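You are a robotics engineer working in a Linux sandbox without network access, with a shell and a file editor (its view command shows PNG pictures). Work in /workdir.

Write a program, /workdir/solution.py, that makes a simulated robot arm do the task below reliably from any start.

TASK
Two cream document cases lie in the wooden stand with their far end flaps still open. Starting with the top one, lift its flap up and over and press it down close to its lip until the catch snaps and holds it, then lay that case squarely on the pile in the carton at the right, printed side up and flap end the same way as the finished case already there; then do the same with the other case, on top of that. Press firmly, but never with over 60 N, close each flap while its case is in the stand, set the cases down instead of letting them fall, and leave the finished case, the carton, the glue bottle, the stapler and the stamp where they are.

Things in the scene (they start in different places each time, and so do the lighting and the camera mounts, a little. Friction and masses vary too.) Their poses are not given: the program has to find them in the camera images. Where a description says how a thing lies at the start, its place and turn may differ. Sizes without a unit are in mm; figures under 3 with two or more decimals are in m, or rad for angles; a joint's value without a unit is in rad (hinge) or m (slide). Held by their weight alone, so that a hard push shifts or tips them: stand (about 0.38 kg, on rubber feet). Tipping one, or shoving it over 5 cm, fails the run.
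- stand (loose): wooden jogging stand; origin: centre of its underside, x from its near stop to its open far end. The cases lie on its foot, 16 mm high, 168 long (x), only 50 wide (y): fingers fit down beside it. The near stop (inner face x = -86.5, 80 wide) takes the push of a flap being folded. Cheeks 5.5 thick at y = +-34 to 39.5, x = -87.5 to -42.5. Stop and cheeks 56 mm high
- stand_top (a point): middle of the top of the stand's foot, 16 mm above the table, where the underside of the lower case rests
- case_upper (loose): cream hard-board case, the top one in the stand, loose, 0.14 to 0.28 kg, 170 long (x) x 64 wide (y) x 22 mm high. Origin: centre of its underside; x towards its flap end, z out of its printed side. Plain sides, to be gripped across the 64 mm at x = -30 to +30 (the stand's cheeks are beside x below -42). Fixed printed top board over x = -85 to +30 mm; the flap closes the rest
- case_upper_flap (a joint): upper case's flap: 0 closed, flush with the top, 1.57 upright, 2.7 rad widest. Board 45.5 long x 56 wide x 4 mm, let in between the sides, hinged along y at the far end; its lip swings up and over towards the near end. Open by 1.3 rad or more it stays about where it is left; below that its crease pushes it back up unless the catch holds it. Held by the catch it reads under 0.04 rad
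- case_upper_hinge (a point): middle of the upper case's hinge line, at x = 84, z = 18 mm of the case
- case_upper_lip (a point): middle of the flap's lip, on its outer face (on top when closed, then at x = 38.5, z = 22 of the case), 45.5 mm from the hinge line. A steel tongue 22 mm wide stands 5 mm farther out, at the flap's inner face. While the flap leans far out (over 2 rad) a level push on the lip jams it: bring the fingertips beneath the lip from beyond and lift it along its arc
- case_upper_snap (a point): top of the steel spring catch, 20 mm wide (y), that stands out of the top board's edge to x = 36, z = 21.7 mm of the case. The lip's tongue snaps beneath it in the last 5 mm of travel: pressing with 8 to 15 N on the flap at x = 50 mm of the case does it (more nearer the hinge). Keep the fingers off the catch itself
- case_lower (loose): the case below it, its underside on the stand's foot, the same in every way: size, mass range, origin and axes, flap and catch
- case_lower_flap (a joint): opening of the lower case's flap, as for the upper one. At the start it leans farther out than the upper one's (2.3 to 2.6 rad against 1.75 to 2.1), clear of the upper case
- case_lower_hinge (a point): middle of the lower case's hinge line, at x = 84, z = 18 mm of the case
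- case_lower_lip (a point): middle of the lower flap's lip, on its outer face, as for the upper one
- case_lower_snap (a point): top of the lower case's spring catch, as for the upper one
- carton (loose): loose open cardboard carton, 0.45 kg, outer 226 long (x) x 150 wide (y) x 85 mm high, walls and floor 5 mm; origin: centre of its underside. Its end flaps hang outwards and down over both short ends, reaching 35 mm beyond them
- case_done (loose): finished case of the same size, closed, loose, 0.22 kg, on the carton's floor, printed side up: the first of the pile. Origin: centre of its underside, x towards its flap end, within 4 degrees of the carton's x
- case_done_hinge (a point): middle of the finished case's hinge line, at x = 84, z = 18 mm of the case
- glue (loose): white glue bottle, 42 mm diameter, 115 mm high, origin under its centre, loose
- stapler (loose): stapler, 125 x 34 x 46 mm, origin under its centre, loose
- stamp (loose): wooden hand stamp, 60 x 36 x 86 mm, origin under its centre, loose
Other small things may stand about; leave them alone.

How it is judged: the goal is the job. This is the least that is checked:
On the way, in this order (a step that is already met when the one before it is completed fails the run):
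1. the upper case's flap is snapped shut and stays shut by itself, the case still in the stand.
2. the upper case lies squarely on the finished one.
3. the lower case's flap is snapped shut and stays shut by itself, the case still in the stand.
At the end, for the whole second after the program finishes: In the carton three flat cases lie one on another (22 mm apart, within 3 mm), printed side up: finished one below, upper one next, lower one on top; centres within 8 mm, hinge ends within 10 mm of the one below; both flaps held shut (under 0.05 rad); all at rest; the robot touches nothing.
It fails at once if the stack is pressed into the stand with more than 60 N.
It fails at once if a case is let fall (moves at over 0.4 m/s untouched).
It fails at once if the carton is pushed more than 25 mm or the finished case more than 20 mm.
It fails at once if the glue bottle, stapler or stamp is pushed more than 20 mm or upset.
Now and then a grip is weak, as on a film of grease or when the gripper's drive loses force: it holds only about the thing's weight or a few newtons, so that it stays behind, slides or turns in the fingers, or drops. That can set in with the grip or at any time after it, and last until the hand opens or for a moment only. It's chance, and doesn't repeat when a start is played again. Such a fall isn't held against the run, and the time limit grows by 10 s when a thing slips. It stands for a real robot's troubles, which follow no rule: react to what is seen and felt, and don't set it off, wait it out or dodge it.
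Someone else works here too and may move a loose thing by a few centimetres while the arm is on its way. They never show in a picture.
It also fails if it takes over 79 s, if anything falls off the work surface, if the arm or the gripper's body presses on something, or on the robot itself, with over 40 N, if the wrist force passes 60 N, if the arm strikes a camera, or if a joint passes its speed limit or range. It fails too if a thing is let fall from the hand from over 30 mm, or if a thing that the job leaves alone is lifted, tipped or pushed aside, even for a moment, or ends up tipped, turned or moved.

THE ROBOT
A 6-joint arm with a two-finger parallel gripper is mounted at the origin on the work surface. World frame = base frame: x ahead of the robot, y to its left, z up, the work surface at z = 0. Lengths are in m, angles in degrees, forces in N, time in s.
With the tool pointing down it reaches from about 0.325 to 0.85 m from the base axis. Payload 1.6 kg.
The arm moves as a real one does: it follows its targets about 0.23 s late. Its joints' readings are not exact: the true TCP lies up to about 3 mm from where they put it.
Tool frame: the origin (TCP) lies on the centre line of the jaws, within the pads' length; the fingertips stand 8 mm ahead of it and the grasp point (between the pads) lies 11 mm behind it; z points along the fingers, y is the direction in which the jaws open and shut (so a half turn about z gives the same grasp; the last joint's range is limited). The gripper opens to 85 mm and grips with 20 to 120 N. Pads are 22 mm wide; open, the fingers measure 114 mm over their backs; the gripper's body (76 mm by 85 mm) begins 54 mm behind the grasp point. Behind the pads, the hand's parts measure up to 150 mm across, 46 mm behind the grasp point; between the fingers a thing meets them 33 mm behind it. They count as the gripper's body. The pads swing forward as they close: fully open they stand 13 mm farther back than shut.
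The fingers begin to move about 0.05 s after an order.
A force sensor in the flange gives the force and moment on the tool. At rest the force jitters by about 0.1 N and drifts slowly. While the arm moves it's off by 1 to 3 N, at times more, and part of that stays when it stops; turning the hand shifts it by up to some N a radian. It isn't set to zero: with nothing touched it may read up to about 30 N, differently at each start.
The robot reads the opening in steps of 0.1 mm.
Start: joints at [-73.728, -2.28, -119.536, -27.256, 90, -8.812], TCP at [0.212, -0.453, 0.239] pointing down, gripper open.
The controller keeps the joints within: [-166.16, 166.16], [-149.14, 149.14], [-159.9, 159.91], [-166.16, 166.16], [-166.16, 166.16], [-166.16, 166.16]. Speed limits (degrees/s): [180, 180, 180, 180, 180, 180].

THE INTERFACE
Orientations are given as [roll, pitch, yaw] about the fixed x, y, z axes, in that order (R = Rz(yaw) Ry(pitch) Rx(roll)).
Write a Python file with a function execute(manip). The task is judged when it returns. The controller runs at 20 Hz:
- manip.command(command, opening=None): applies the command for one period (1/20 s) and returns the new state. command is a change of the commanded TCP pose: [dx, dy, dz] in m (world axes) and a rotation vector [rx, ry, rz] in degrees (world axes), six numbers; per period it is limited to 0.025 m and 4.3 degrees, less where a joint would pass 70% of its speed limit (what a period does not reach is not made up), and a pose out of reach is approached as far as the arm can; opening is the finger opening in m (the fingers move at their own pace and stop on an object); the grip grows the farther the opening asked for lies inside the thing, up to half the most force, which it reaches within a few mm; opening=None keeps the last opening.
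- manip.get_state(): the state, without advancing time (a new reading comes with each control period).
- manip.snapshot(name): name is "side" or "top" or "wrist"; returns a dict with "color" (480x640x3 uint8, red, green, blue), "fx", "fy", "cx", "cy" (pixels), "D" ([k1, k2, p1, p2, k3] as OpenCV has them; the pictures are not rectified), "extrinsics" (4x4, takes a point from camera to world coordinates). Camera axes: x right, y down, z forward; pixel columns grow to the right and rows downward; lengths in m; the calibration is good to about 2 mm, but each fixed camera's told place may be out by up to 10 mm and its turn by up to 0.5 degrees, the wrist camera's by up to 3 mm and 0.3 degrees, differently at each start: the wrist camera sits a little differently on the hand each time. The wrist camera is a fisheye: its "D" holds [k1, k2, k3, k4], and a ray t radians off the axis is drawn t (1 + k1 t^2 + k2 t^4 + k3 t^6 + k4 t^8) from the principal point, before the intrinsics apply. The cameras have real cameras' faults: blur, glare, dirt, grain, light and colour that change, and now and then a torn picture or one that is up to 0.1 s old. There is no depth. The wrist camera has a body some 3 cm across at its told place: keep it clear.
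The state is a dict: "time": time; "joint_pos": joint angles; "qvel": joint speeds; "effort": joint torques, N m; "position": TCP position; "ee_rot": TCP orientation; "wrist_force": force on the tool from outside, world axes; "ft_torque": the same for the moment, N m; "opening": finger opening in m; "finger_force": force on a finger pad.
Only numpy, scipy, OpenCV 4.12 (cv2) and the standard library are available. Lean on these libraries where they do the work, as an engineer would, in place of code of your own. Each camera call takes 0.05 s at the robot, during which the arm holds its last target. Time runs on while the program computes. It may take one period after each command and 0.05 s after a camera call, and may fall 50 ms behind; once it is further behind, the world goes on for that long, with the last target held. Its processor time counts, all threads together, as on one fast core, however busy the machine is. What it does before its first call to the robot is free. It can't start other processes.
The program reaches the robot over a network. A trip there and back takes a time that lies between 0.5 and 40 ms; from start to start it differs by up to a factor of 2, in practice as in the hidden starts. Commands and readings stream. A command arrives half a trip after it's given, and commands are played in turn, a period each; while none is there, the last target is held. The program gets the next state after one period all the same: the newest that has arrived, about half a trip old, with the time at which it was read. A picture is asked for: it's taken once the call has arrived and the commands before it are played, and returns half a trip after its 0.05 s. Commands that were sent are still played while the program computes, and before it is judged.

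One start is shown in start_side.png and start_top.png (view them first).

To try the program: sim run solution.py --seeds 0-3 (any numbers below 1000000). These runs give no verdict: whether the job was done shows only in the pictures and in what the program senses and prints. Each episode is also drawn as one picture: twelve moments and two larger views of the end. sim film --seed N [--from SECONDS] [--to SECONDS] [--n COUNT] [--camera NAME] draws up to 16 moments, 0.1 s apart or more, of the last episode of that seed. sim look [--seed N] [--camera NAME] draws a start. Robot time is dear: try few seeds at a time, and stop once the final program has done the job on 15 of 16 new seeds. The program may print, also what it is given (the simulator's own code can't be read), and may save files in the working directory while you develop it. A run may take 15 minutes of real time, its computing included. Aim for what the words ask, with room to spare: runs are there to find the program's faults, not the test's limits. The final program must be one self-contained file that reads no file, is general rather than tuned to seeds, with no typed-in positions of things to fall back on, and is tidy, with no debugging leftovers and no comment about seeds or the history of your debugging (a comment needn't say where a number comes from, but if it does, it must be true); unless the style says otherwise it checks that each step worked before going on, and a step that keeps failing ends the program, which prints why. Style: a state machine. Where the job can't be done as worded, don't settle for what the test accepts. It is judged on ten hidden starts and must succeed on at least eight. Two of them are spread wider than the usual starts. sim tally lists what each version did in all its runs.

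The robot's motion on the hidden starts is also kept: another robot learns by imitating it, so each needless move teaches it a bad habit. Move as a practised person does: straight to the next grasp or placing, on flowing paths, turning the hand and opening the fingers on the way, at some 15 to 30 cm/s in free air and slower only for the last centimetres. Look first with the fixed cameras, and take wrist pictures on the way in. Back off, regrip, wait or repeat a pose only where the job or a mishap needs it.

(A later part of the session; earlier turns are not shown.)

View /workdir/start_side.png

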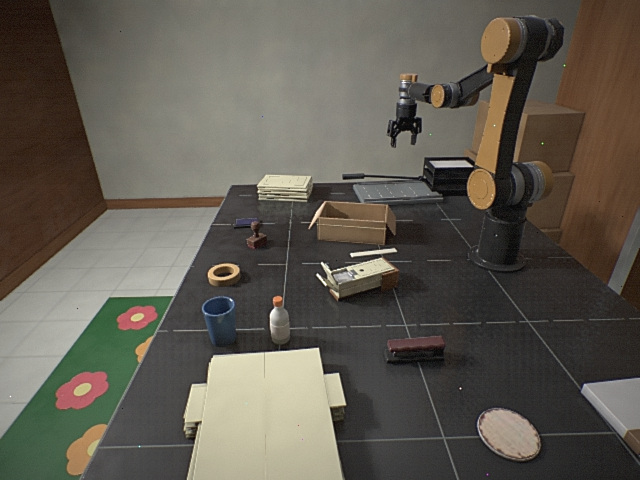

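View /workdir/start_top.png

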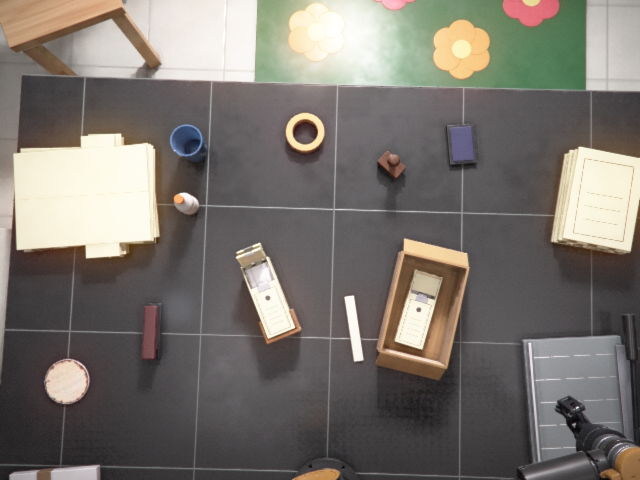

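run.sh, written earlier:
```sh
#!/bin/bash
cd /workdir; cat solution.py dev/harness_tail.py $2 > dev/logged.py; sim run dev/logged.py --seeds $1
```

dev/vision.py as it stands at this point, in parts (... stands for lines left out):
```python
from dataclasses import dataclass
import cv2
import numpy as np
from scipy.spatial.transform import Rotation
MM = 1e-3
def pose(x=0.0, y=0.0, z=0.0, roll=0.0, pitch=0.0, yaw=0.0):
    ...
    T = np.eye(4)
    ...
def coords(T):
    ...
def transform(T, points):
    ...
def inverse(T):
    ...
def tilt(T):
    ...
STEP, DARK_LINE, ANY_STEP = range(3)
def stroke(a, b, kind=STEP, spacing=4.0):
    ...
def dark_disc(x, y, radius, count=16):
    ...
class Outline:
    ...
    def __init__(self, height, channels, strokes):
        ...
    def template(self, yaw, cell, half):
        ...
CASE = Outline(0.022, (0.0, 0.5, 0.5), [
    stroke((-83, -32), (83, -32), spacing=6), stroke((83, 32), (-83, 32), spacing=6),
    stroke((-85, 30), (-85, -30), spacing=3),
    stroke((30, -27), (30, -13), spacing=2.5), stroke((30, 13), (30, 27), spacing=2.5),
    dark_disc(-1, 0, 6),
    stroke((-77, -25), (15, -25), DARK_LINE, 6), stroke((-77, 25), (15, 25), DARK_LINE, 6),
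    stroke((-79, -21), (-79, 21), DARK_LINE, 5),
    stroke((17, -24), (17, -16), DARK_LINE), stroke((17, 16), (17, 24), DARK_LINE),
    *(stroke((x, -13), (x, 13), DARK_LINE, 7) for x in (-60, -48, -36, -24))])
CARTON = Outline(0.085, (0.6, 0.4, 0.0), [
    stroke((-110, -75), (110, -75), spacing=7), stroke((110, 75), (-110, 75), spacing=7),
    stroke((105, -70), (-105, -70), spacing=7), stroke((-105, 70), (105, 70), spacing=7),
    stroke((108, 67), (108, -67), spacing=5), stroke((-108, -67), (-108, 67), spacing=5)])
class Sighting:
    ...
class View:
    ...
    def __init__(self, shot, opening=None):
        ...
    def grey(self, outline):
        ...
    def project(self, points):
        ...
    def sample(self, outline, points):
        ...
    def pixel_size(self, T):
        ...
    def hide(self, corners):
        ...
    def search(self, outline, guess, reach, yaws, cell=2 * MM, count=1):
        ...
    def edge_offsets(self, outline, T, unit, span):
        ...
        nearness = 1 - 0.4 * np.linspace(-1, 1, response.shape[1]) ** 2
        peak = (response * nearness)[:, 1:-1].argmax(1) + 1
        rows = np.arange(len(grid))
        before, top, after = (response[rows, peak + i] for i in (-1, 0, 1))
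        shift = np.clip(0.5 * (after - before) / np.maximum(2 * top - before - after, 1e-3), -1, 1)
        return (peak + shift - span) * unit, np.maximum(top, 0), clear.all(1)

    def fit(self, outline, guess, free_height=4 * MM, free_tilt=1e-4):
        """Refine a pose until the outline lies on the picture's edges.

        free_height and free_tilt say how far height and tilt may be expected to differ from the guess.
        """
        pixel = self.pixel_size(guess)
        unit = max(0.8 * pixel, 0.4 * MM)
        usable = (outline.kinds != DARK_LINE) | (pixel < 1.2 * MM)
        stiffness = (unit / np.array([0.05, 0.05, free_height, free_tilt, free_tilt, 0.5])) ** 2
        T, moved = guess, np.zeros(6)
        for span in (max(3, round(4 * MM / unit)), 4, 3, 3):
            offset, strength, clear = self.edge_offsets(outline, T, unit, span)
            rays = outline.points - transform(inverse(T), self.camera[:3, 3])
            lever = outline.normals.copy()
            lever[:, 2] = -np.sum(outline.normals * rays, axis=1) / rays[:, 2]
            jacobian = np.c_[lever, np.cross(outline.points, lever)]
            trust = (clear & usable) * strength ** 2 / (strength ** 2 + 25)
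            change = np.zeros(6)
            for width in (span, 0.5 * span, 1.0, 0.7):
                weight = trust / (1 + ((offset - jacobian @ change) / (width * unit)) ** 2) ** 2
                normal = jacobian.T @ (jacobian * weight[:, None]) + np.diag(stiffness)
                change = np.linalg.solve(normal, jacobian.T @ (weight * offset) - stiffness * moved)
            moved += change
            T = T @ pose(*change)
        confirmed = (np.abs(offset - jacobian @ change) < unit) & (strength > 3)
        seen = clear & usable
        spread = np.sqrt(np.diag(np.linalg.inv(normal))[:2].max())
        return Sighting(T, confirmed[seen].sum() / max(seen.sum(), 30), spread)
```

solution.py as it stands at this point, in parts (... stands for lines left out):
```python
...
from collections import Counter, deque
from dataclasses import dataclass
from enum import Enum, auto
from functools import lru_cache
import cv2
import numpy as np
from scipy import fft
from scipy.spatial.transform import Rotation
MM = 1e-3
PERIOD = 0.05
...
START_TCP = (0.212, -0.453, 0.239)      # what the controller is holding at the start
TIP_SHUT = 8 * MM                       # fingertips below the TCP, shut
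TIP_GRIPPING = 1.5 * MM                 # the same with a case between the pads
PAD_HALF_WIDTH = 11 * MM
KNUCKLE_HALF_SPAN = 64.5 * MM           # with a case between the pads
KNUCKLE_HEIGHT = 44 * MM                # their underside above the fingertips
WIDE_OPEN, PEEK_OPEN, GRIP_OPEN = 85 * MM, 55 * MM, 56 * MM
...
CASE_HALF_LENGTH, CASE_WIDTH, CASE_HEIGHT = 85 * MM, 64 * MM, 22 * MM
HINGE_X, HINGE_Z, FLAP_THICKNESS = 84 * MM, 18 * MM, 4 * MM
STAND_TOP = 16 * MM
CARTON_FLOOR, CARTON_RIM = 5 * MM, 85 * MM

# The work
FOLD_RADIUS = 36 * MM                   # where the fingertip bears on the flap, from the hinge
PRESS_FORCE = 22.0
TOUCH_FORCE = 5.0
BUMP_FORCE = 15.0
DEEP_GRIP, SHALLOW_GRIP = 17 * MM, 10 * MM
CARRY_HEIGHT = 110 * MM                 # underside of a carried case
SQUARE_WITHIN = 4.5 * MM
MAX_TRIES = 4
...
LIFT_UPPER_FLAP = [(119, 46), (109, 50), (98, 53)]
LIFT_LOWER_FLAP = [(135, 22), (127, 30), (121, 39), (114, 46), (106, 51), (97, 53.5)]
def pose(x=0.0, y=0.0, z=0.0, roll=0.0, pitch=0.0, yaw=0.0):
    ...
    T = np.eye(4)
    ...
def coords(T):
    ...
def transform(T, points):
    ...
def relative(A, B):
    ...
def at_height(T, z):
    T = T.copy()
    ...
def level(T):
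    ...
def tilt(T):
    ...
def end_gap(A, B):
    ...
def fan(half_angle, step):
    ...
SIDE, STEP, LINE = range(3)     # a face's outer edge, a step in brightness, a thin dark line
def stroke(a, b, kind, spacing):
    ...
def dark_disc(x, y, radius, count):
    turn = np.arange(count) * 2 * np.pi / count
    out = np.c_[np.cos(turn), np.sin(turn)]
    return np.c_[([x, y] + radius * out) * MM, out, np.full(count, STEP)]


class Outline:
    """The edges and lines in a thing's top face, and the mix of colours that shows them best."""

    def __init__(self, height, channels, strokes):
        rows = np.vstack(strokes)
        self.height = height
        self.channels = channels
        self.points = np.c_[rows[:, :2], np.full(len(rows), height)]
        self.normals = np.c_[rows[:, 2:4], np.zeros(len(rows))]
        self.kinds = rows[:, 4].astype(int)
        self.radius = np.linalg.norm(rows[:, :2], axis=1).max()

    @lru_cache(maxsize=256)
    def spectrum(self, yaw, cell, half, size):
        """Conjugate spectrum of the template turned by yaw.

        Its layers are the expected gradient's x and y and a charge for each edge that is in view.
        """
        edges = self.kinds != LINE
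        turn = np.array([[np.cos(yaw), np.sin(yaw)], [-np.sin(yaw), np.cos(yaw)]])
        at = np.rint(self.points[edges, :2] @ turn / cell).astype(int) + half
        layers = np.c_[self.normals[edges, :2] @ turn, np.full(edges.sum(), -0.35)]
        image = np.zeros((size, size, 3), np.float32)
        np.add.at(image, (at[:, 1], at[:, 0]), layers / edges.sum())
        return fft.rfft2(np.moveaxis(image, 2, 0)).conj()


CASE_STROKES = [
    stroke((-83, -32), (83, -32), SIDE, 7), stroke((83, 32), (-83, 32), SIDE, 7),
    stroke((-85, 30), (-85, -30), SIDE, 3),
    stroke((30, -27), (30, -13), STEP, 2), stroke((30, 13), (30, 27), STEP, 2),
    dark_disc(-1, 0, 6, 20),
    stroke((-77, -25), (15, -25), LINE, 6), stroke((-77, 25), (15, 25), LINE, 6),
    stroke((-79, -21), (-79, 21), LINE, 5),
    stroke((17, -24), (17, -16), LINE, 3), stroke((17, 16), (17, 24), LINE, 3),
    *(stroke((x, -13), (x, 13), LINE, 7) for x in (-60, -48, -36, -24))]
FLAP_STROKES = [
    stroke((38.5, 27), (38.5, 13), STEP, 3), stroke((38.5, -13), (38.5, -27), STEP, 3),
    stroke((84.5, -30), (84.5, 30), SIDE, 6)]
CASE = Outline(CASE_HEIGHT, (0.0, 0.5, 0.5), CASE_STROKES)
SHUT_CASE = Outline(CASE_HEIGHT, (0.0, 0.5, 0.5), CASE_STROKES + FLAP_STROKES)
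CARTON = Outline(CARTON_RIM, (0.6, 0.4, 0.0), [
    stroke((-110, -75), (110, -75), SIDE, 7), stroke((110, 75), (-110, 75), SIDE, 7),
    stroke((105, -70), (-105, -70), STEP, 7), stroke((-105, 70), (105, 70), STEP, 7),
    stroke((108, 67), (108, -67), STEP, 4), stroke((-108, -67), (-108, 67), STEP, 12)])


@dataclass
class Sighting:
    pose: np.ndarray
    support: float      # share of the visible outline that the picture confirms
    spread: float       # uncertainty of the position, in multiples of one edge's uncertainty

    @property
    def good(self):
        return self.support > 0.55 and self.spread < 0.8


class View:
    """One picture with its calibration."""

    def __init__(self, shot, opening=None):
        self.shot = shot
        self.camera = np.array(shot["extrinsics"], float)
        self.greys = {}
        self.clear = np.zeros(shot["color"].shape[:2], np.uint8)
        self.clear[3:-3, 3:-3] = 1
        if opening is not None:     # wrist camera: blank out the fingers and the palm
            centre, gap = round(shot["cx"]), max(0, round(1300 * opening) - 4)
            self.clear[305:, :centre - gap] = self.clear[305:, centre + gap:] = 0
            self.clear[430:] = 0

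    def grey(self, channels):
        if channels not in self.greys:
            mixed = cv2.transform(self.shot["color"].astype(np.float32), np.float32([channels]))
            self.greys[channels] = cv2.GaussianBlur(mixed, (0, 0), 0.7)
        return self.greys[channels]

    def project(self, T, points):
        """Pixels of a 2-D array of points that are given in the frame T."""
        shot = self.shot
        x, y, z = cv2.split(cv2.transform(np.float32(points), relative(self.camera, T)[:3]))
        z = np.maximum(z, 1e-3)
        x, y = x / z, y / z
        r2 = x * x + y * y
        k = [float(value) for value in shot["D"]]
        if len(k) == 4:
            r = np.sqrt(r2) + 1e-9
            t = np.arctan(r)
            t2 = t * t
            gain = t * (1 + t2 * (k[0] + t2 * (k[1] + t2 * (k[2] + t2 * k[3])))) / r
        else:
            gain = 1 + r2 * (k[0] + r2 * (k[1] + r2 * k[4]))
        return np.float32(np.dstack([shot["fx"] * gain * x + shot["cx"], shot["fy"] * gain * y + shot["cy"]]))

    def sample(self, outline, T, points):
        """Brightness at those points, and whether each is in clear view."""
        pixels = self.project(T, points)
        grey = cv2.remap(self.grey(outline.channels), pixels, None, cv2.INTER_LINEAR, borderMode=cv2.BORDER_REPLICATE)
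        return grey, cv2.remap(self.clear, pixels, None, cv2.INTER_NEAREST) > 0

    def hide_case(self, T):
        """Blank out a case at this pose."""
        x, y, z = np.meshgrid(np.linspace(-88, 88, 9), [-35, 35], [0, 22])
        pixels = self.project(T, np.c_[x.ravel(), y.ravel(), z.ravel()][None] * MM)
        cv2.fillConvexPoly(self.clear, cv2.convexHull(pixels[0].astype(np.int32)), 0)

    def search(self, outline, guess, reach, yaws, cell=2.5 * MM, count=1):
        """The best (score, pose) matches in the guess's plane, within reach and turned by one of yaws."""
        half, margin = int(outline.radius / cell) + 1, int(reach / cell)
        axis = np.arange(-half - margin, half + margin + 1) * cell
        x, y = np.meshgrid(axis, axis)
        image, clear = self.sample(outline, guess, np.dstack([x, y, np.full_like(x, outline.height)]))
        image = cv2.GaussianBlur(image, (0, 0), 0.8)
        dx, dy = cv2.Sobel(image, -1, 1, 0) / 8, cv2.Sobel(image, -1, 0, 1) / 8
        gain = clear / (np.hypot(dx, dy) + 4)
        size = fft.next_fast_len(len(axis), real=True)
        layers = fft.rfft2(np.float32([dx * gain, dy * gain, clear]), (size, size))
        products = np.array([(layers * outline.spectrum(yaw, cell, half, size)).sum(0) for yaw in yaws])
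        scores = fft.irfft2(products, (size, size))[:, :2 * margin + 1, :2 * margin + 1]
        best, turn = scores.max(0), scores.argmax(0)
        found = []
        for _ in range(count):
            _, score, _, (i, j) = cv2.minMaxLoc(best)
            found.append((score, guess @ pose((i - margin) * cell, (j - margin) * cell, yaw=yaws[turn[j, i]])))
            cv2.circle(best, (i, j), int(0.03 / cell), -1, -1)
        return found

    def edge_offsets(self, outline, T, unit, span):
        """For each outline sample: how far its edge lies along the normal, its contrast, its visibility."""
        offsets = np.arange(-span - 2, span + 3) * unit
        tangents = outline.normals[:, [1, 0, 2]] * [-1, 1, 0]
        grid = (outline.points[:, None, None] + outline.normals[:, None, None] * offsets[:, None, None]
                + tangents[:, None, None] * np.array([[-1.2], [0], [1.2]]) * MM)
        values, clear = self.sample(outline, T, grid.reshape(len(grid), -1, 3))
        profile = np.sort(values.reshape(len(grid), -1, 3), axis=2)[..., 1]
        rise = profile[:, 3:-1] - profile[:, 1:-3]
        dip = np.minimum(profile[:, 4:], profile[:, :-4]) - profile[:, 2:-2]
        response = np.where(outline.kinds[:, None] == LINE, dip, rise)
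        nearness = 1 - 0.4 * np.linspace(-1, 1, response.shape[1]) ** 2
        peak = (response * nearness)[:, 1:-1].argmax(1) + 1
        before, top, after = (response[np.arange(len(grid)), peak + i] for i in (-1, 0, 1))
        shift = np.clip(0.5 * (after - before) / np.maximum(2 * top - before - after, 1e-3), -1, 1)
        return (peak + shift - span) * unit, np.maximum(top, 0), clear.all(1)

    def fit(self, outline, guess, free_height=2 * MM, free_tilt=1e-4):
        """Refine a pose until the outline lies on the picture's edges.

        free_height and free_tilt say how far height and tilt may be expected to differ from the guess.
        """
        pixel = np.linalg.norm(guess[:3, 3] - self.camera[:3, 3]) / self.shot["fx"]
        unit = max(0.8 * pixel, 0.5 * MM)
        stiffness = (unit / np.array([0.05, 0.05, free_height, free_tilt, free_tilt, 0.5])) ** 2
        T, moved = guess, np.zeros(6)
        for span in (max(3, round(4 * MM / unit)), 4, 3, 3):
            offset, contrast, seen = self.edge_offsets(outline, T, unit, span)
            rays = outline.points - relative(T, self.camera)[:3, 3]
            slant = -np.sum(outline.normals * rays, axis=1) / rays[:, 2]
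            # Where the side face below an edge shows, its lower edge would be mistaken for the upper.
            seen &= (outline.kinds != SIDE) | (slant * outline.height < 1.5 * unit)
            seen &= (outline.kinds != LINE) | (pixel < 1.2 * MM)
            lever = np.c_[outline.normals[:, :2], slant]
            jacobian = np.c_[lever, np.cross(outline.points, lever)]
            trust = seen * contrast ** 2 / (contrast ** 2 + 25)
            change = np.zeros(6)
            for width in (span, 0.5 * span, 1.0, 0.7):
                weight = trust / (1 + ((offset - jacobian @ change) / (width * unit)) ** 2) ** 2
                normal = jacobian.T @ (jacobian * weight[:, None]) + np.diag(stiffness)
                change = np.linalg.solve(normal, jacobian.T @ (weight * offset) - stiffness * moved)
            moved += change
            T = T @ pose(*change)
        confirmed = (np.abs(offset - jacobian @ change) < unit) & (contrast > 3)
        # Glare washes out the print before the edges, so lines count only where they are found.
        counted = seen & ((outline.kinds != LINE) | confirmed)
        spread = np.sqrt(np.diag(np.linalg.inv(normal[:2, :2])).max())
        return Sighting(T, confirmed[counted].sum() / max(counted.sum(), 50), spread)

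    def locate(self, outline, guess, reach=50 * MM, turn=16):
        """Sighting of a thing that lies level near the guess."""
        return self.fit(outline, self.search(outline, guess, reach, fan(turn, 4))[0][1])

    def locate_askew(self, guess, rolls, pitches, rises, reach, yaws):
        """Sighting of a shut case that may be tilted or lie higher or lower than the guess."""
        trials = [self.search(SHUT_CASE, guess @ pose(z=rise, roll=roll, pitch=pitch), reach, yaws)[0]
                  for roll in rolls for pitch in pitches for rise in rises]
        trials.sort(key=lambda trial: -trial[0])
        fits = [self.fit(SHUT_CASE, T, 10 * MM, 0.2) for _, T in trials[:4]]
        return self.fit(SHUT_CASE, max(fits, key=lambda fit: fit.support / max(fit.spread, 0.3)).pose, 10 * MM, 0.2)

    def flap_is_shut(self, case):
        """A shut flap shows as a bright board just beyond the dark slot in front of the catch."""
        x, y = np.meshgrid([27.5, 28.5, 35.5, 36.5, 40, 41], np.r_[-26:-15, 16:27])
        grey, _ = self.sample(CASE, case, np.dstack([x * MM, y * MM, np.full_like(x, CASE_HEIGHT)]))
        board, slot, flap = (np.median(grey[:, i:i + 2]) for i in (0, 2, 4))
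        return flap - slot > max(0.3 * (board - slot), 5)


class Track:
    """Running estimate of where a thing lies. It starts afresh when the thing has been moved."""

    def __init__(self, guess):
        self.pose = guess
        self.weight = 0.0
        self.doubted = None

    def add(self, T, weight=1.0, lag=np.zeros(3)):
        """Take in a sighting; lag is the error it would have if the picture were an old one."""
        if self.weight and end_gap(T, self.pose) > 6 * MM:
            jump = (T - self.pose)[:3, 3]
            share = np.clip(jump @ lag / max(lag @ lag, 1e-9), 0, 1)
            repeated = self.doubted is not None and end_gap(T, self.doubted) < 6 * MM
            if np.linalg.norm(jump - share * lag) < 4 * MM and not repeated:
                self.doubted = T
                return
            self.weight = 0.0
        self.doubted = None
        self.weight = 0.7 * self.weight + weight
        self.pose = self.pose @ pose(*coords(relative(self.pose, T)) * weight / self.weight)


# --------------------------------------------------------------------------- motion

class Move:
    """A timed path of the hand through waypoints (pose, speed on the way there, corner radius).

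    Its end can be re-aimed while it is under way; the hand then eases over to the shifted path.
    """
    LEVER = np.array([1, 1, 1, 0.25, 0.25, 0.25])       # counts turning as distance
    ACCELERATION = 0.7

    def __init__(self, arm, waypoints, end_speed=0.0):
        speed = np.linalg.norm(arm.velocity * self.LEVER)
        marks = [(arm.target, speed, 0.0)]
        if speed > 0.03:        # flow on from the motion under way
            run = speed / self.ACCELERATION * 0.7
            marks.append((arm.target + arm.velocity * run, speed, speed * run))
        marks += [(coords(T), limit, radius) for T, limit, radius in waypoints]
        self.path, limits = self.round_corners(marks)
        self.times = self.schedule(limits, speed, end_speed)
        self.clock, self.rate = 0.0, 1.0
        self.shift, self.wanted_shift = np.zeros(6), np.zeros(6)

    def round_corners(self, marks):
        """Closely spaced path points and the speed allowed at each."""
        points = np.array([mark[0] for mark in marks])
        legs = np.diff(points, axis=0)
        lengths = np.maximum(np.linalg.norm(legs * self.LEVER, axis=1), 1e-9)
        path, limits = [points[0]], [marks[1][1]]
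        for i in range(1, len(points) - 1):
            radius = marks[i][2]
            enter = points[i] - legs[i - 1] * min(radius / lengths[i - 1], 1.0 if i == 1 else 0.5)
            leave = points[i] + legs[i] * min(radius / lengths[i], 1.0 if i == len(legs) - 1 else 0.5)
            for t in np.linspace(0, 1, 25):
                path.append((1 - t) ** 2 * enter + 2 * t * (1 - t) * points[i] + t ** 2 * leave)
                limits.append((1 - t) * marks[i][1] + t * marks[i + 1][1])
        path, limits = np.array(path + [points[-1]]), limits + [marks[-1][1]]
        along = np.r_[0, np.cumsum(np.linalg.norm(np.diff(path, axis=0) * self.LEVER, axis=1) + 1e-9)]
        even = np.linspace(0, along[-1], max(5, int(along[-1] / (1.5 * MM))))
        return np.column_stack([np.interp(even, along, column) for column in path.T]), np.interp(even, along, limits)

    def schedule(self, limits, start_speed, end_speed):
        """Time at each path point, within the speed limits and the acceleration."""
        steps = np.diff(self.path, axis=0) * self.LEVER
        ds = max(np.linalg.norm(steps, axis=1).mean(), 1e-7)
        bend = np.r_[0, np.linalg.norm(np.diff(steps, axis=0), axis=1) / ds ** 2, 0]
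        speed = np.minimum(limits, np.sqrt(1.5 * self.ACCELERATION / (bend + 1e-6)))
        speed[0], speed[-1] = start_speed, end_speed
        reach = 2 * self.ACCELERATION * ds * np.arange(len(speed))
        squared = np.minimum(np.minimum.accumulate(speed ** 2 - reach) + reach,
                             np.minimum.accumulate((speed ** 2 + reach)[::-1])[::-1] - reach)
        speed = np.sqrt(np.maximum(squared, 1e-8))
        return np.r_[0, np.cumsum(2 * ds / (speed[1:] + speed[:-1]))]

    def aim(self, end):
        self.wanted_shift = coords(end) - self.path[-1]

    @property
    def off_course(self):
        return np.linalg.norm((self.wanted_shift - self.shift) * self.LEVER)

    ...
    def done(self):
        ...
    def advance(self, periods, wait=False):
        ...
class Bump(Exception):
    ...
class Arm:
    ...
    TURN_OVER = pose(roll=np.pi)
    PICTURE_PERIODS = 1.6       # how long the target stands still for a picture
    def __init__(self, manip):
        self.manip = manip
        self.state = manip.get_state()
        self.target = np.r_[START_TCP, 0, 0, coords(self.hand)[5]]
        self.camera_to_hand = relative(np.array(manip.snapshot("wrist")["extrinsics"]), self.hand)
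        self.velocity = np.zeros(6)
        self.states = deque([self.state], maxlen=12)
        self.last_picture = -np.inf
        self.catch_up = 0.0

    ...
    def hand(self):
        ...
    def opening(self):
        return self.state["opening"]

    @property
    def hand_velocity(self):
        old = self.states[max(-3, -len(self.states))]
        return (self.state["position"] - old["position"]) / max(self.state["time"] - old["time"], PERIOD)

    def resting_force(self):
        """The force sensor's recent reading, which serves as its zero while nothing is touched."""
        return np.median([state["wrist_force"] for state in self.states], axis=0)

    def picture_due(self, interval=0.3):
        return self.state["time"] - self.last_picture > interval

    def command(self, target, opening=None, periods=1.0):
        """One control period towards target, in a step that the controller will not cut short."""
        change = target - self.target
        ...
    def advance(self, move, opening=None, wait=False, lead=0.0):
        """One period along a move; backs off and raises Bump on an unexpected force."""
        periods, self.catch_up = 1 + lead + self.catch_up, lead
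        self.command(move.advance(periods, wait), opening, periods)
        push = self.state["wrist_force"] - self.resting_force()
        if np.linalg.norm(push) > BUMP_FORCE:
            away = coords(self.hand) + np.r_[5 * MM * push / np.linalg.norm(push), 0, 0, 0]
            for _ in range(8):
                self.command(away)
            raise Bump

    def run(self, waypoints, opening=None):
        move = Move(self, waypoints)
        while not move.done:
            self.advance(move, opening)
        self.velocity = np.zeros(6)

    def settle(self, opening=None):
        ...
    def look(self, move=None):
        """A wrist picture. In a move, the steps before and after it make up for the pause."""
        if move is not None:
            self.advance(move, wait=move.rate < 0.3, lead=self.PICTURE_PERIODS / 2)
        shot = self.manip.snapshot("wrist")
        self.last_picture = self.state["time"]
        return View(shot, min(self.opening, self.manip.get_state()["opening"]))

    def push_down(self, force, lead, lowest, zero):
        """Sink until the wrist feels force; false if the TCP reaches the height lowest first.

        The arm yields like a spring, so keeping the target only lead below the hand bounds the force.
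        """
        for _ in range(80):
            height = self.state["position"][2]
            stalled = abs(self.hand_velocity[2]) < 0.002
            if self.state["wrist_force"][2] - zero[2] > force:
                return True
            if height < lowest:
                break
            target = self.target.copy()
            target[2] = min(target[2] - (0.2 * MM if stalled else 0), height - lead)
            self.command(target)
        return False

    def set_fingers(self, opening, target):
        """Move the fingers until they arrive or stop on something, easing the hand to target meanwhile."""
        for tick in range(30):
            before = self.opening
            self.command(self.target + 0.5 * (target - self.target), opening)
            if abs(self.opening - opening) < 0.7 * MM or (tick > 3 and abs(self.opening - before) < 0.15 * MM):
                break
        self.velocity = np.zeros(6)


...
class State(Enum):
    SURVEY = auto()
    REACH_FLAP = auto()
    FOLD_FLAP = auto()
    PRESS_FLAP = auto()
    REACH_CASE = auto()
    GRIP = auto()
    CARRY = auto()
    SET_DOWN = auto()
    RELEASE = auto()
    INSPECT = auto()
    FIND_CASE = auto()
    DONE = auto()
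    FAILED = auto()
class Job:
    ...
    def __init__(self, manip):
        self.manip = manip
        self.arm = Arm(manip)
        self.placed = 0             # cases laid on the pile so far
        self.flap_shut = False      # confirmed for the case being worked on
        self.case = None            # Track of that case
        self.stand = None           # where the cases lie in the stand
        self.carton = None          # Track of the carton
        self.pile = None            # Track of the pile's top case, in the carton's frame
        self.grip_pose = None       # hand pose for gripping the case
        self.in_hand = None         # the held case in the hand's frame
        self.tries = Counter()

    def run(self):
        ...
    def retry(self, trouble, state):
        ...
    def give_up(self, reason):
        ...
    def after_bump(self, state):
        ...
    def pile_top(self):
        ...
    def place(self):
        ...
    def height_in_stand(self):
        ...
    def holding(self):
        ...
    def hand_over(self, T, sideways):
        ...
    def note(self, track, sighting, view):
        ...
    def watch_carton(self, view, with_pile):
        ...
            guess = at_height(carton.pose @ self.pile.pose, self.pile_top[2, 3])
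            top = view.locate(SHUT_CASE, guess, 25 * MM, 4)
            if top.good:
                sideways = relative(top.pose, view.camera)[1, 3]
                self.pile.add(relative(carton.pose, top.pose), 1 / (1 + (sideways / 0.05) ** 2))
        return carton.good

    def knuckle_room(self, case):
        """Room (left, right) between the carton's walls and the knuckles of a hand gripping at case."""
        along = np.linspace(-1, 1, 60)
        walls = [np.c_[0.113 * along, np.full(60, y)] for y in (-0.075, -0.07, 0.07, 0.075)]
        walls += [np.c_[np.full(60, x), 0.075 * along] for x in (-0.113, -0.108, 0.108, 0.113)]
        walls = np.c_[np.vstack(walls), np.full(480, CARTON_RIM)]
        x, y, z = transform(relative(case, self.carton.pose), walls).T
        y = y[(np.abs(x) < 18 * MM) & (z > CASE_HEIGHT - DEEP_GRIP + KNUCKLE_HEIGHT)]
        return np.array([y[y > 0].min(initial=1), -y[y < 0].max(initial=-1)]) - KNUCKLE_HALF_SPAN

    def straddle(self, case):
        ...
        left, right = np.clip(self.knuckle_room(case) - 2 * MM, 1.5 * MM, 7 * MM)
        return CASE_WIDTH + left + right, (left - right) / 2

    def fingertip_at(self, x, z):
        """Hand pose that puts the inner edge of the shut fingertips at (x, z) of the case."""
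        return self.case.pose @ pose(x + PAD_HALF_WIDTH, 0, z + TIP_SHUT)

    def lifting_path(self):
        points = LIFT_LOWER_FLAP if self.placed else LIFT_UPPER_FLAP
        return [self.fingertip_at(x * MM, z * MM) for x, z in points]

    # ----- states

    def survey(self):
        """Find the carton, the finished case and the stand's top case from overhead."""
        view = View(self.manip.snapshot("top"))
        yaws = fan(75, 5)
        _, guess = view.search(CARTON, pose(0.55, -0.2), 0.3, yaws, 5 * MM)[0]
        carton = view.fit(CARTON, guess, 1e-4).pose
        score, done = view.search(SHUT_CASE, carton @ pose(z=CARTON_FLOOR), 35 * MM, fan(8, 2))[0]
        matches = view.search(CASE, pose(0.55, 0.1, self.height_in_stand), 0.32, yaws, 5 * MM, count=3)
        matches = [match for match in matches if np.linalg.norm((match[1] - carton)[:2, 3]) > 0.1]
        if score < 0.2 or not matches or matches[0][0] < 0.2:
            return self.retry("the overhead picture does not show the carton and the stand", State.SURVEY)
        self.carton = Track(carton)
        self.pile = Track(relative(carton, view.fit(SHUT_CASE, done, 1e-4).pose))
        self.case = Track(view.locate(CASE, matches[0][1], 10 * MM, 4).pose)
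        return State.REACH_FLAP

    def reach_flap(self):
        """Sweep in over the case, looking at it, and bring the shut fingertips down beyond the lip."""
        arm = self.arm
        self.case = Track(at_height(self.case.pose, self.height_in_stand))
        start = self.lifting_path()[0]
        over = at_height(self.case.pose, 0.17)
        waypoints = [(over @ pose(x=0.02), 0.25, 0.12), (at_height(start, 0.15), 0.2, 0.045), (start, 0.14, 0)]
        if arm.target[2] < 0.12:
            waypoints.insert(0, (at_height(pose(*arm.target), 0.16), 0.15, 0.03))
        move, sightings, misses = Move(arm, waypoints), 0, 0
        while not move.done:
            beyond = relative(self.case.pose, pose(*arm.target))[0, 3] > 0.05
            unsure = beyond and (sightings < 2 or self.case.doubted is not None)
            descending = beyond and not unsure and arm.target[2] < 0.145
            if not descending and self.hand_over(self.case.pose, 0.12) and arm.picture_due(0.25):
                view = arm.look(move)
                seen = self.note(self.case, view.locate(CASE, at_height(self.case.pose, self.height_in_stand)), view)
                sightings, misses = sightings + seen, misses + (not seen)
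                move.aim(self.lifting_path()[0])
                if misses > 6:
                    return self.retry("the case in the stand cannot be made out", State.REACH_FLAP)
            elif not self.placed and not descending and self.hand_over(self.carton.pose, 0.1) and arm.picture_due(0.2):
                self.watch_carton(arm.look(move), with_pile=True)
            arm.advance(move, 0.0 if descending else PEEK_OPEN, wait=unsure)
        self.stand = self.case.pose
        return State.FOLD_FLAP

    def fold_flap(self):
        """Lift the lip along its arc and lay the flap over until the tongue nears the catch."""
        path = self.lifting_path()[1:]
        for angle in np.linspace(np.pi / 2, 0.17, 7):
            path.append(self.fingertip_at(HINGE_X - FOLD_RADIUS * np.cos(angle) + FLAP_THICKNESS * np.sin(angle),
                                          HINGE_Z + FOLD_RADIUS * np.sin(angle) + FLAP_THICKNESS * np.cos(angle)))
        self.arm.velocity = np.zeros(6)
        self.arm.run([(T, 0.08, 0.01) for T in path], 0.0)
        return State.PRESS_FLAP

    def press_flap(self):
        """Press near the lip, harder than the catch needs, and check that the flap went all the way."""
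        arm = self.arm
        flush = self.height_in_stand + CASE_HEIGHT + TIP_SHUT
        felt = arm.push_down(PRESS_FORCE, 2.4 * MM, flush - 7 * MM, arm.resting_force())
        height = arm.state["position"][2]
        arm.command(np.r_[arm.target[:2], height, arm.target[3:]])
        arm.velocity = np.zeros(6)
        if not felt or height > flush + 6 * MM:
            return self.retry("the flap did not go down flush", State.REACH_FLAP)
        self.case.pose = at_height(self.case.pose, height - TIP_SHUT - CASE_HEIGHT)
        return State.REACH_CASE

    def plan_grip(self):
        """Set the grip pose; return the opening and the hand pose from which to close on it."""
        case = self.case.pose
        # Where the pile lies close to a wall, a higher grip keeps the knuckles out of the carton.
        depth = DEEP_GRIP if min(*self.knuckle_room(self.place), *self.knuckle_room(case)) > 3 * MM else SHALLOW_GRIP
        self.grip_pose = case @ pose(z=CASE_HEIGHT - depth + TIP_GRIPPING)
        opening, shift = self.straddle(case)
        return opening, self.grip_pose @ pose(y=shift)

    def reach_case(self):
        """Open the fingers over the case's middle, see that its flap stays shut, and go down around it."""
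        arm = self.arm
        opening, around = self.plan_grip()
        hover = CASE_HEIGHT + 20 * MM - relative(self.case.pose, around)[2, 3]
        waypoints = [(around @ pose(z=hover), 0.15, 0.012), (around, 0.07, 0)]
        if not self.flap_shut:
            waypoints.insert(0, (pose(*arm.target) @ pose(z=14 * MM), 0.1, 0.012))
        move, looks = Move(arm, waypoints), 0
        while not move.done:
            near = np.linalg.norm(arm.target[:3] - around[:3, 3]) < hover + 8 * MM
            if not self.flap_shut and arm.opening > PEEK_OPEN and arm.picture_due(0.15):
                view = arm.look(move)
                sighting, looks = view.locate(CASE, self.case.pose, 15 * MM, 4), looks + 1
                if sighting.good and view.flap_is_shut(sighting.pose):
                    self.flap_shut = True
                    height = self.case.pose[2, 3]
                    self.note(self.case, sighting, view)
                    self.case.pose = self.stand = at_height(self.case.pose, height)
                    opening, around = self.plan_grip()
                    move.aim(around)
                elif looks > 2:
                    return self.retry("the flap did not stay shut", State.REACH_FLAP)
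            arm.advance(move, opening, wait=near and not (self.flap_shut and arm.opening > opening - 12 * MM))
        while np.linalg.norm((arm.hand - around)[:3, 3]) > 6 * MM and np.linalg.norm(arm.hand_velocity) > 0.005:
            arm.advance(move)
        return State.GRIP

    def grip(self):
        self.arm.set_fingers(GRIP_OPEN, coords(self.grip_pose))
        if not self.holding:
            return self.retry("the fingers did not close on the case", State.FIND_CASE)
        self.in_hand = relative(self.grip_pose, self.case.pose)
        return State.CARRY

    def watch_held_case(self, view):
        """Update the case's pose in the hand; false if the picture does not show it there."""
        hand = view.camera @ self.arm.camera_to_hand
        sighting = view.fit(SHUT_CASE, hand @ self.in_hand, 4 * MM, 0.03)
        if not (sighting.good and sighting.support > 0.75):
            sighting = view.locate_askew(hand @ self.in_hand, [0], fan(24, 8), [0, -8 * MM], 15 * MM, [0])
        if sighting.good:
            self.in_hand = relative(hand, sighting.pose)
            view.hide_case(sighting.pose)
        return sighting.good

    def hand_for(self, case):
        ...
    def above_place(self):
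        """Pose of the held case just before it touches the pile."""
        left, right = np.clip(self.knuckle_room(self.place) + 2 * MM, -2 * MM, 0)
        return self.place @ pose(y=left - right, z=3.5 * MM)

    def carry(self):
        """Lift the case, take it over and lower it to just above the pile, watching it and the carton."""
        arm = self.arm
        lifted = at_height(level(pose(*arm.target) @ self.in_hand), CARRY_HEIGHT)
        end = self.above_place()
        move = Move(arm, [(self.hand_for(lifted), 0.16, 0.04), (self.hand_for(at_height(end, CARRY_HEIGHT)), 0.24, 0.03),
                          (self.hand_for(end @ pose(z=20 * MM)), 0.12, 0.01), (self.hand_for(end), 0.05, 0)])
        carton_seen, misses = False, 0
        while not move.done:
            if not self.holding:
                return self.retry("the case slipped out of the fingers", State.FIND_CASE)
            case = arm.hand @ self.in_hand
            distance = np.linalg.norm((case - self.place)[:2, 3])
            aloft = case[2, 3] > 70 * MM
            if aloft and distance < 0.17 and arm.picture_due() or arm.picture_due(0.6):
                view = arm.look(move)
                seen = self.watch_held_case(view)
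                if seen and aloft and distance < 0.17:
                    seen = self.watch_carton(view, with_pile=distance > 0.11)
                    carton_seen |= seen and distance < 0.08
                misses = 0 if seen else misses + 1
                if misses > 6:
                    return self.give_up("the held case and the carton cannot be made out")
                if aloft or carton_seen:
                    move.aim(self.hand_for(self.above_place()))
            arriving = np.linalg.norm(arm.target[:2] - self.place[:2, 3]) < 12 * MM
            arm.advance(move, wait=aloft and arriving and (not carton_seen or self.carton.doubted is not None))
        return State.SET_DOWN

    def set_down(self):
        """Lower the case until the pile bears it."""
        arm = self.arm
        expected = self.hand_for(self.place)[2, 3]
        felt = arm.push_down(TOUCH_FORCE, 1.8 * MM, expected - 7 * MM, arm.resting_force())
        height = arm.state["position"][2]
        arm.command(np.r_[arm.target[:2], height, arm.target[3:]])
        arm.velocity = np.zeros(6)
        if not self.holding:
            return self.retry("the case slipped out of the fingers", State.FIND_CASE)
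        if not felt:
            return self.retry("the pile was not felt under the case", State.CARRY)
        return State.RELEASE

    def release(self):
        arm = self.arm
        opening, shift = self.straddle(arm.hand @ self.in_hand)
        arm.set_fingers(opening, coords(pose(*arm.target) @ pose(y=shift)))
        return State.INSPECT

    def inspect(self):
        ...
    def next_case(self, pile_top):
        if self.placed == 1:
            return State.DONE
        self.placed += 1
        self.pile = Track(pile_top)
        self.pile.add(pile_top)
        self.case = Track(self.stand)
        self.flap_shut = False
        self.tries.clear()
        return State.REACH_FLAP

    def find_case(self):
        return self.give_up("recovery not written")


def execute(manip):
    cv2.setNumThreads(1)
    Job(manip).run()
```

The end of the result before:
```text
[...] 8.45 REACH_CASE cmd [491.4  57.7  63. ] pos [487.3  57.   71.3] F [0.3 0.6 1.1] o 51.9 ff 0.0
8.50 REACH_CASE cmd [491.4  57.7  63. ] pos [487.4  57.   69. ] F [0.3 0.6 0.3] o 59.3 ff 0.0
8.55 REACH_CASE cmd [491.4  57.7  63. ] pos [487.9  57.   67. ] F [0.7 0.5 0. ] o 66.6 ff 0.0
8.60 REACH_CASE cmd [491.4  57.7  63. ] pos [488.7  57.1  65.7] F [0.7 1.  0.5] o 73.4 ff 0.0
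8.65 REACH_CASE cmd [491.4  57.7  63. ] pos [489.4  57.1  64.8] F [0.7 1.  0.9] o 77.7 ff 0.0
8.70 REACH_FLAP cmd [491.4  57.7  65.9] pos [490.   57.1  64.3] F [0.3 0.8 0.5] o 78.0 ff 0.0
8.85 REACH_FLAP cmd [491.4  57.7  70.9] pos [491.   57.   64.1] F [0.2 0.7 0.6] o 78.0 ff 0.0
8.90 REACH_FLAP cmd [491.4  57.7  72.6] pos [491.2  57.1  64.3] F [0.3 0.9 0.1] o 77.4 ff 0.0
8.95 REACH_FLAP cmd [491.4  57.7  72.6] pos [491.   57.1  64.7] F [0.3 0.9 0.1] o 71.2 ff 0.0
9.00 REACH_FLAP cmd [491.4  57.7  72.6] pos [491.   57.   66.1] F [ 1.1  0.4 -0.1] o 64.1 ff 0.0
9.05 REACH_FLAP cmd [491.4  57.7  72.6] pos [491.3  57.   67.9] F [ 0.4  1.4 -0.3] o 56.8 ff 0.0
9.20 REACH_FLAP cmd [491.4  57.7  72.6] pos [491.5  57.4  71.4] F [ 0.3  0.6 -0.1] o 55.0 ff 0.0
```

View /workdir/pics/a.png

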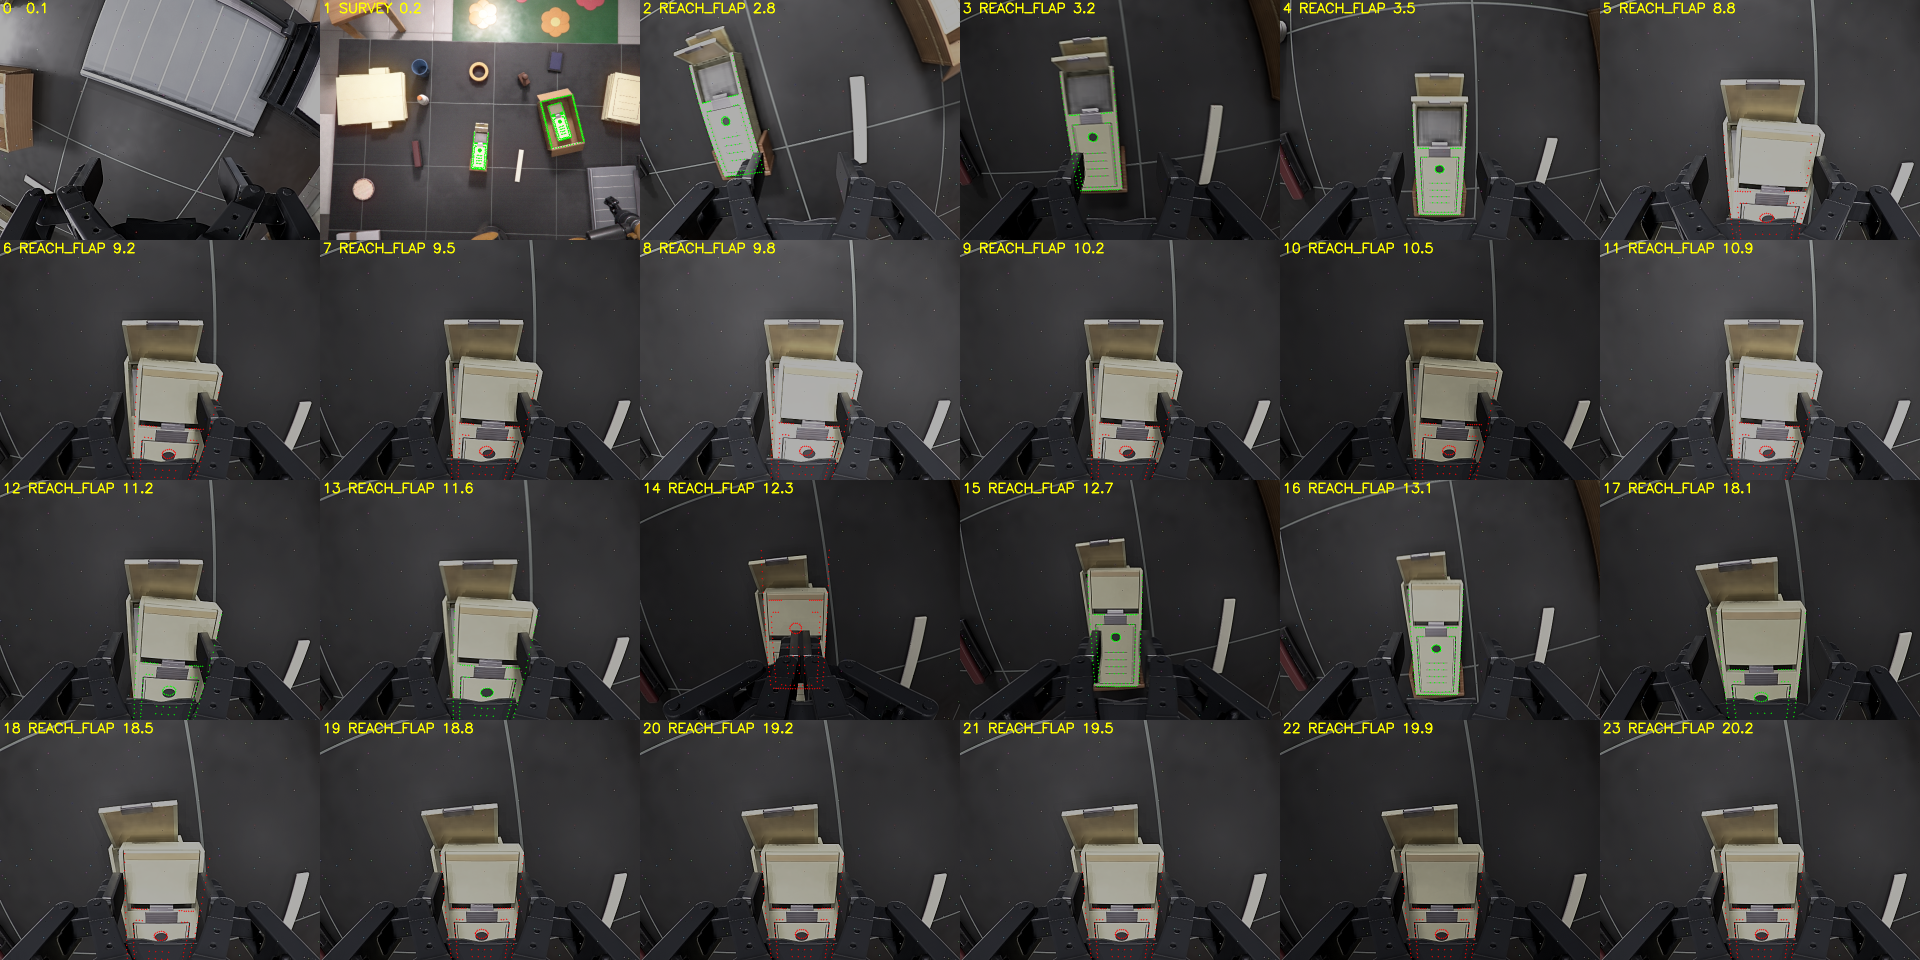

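```bash
cd /workdir; python3 - <<'E'
s=open('solution.py').read()
def rep(a,b):
    global s
    assert s.count(a)==1,(s.count(a),a)
    s=s.replace(a,b)
def between(a,b,new):
    global s
    i=s.index(a);j=s.index(b,i);s=s[:i]+new+s[j:]
rep("PRESS_FORCE = 22.0","PRESS_FORCE = 20.0")
rep("free_height=2 * MM","free_height=4 * MM")
# Move: legs
rep("""        self.path, limits = self.round_corners(marks)
""","""        self.path, limits, self.passed = self.round_corners(marks)
        self.passed -= len(marks) - len(waypoints) - 1
""")
rep('"""Closely spaced path points and the speed allowed at each."""','"""Closely spaced path points, with the speed allowed and the number of marks passed at each."""')
rep("path, limits = [points[0]], [marks[1][1]]","rows = [np.r_[points[0], marks[1][1], 0]]")
between("                path.append((1 - t)","    def schedule",'''                rows.append(np.r_[(1 - t) ** 2 * enter + 2 * t * (1 - t) * points[i] + t ** 2 * leave,
                                  (1 - t) * marks[i][1] + t * marks[i + 1][1], i - 1 + t])
        rows = np.array(rows + [np.r_[points[-1], marks[-1][1], len(legs) - 1]])
        along = np.r_[0, np.cumsum(np.linalg.norm(np.diff(rows[:, :6], axis=0) * self.LEVER, axis=1) + 1e-9)]
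        even = np.linspace(0, along[-1], max(5, int(along[-1] / (1.5 * MM))))
        rows = np.column_stack([np.interp(even, along, column) for column in rows.T])
        return rows[:, :6], rows[:, 6], rows[:, 7]

''')
rep('''    @property
    def off_course(self):''','''    @property
    def corners_left(self):
        """How many corners lie ahead; the one being rounded counts in part."""
        return self.passed[-1] - np.interp(self.clock, self.times, self.passed)

    @property
    def off_course(self):''')
rep("""        self.path, limits, self.passed = self.round_corners(marks)
        self.passed -= len(marks) - len(waypoints) - 1
""","""        self.path, limits, self.passed = self.round_corners(marks)
""")
# force zero
rep("""        self.states = deque([self.state], maxlen=12)
""","""        self.states = deque([self.state], maxlen=3)
        self.force_zero = np.array(self.state["wrist_force"])
        self.pressing = False
""")
rep("old = self.states[max(-3, -len(self.states))]","old = self.states[0]")
between("    def resting_force","    def picture_due",'''    @property
    def force(self):
        return self.state["wrist_force"] - self.force_zero

''')
between("        push = self.state[\"wrist_force\"] - self.resting_force()","    def run(self, waypoints",'''        push = np.linalg.norm(self.force)
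        if self.pressing:
            self.pressing = push > TOUCH_FORCE
        elif push > BUMP_FORCE:
            away = coords(self.hand) + np.r_[5 * MM * self.force / push, 0, 0, 0]
            for _ in range(8):
                self.command(away)
            self.pressing = True
            raise Bump
        if not self.pressing:       # the sensor's zero wanders as the arm moves
            self.force_zero += 0.08 * np.clip(self.force, -3, 3)

''')
between("    def push_down","    def set_fingers",'''    def push_down(self, force, lead, lowest):
        """Sink until the wrist feels force, then ease off; returns that TCP height, or None at lowest.

        The arm yields like a spring, so keeping the target only lead below the hand bounds the force.
        """
        touched = None
        for _ in range(80):
            height = self.state["position"][2]
            if self.force[2] > force:
                touched = height
            if touched is not None or height < lowest:
                break
            stalled = abs(self.hand_velocity[2]) < 0.002
            target = self.target.copy()
            target[2] = min(target[2] - (0.25 * MM if stalled else 0), height - lead)
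            self.command(target)
        self.command(np.r_[self.target[:2], height, self.target[3:]])
        self.velocity, self.pressing = np.zeros(6), True
        return touched

''')
rep("""        self.in_hand = None         # the held case in the hand's frame
""","""        self.in_hand = None         # the held case in the hand's frame
        self.sight_error = 0.0      # how far to the left the wrist camera sees things
""")
between("    def knuckle_room","    def lifting_path",'''    def knuckle_room(self, case, depth):
        """Room (left, right) between the carton's walls and the knuckles of a hand gripping at case."""
        along = np.linspace(-1, 1, 60)
        walls = [np.c_[0.113 * along, np.full(60, y)] for y in (-0.075, -0.07, 0.07, 0.075)]
        walls += [np.c_[np.full(60, x), 0.075 * along] for x in (-0.113, -0.108, 0.108, 0.113)]
        walls = np.c_[np.vstack(walls), np.full(480, CARTON_RIM)]
        x, y, z = transform(relative(case, at_height(self.carton.pose, 0)), walls).T
        y = y[(np.abs(x) < 18 * MM) & (z > CASE_HEIGHT - depth + KNUCKLE_HEIGHT)]
        return np.array([y[y > 0].min(initial=1), -y[y < 0].max(initial=-1)]) - KNUCKLE_HALF_SPAN

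    def straddle(self, case, widest):
        """Opening and sideways shift of the hand that clear both the case and the carton's walls."""
        left, right = np.clip(self.knuckle_room(case, DEEP_GRIP) - 2 * MM, 1.5 * MM, widest)
        return CASE_WIDTH + left + right, (left - right) / 2

    def fingertip_at(self, x, z):
        """Hand pose that puts the inner edge of the shut fingertips at (x, z) of the case in the stand."""
        return at_height(self.case.pose, self.height_in_stand) @ pose(x + PAD_HALF_WIDTH, 0, z + TIP_SHUT)

''')
rep("""            beyond = relative(self.case.pose, pose(*arm.target))[0, 3] > 0.05
""","""            beyond = move.corners_left < 1
""")
rep("""        self.pile = Track(relative(carton, view.fit(SHUT_CASE, done, 1e-4).pose))
""","""        self.pile = Track(relative(carton, view.fit(SHUT_CASE, done, 1e-4).pose), weight=0.1)
""")
rep("""    def __init__(self, guess):
        self.pose = guess
        self.weight = 0.0""","""    def __init__(self, guess, weight=0.0):
        self.pose = guess
        self.weight = weight""")
rep("""        self.pile = Track(pile_top)
        self.pile.add(pile_top)""","""        self.pile = Track(pile_top, weight=1.0)""")
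rep("np.linspace(np.pi / 2, 0.17, 7)","np.linspace(np.pi / 2, 0.12, 7)")
between("        felt = arm.push_down(PRESS","            return self.retry(\"the flap did not go",'''        height = arm.push_down(PRESS_FORCE, 3 * MM, flush - 7 * MM)
        if height is None or height > flush + 6 * MM:
''')
between("        depth = DEEP_GRIP if","    def reach_case",'''        room = min(*self.knuckle_room(self.place, DEEP_GRIP), *self.knuckle_room(case, DEEP_GRIP))
        depth = DEEP_GRIP if room > 3 * MM else SHALLOW_GRIP
        self.grip_pose = case @ pose(0, -self.sight_error, CASE_HEIGHT - depth + TIP_GRIPPING)
        opening, shift = self.straddle(case, 7 * MM)
        return opening, self.grip_pose @ pose(y=shift)

''')
rep("arm.advance(move, opening, wait=near and","arm.advance(move, None if arm.pressing else opening,\n                        wait=near and")
rep("""self.knuckle_room(self.place) + 2 * MM""","self.knuckle_room(self.place, DEEP_GRIP) + 2 * MM")
between("        felt = arm.push_down(TOUCH","        if not self.holding:","        height = arm.push_down(TOUCH_FORCE, 2 * MM, expected - 7 * MM)\n")
rep("        if not felt:\n","        if height is None:\n")
rep("self.straddle(arm.hand @ self.in_hand)","self.straddle(self.place, 4 * MM)")
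rep("""            self.in_hand = relative(hand, sighting.pose)
""","""            self.in_hand = relative(hand, sighting.pose)
            self.sight_error = self.in_hand[1, 3]       # the pads centre the case
""")
rep("""            case = arm.hand @ self.in_hand
""","""            case = self.case.pose = arm.hand @ self.in_hand
""")
rep("""            if aloft and distance < 0.17 and arm.picture_due() or arm.picture_due(0.6):""","""            if aloft and distance < 0.18 and arm.picture_due(0.25) or distance > 0.22 and arm.picture_due(0.6):""")
rep("if seen and aloft and distance < 0.17:","if seen and aloft and distance < 0.18:")
between("    def find_case","def execute",'''    def is_another_case(self, T):
        """Whether a case seen at T is the pile's top case or the one still waiting in the stand."""
        others = [self.pile_top] + ([] if self.placed else [at_height(self.stand, STAND_TOP)])
        return any(end_gap(T, other) < 20 * MM and abs((T - other)[2, 3]) < 10 * MM for other in others)

    def spot_loose_case(self, view):
        """The best sighting of the case being worked on, wherever it has come to lie."""
        matches = [match for height in (0, 20 * MM, 40 * MM, 60 * MM) for match in view.search(
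            SHUT_CASE, at_height(level(self.case.pose), height), 0.15, fan(90, 5), 3 * MM, count=2)]
        for _, guess in sorted(matches, key=lambda match: -match[0])[:6]:
            sighting = view.fit(SHUT_CASE, view.fit(SHUT_CASE, guess, 20 * MM, 0.1).pose, 20 * MM, 0.1)
            if sighting.support < 0.85:
                sighting = view.locate_askew(guess, fan(30, 15), fan(20, 10), [-10 * MM, 10 * MM], 15 * MM, fan(4, 4))
            if sighting.good and sighting.support > 0.7 and not self.is_another_case(sighting.pose):
                return sighting
        return None

    def find_case(self):
        """After a slip or a bad placing: rise with the fingers open and find the case again."""
        arm = self.arm
        if arm.opening < CASE_WIDTH + 2 * MM:
            arm.velocity = np.zeros(6)
            arm.set_fingers(CASE_WIDTH + 4 * MM, arm.target)
        for height in (0.15, 0.23):
            arm.run([(at_height(pose(*arm.target), max(arm.target[2], 0.12)), 0.15, 0.02),
                     (at_height(level(self.case.pose), height), 0.2, 0)])
            arm.settle(WIDE_OPEN)
            view = arm.look()
            if self.hand_over(self.carton.pose, 0.18):
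                self.watch_carton(view, with_pile=False)
            sighting = self.spot_loose_case(view)
            if sighting is not None:
                break
        else:
            return self.retry("the case is nowhere to be seen printed side up", State.FIND_CASE)
        if not view.flap_is_shut(sighting.pose):
            return self.give_up("its flap has come open")
        if tilt(sighting.pose) > np.radians(40):
            return self.give_up("it leans too steeply to be gripped")
        self.case = Track(sighting.pose if tilt(sighting.pose) > 0.04 else level(sighting.pose))
        return State.REACH_CASE


''')
open('solution.py','w').write(s)
E
dev/run.sh 3
```

```text
seed 3: ran (29.68 s, 0.12 s of it while the program computed)
  peaks (forces smoothed over 0.04 s; joint_speed as a share of its limit): {'wrist_N': 25.28, 'joint_speed': 0.23}
  printed:
    Done: both cases are shut and lie squarely on the pile.
    SURVEY@0.0 REACH_FLAP@0.0 FOLD_FLAP@4.0 PRESS_FLAP@5.2 REACH_CASE@6.8 GRIP@8.4 CARRY@8.7 SET_DOWN@12.2 RELEASE@13.3 INSPECT@13.5 REACH_FLAP@14.3 FOLD_FLAP@17.6 PRESS_FLAP@19.1 REACH_CASE@20.6 GRIP@22.3 CARRY@22.6 SET_DOWN@26.2 RELEASE@27.2 INSPECT@27.4
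    log 221736201
seed 3 drawn, picture: /workdir/pics/film_6_3.png
1 run
```

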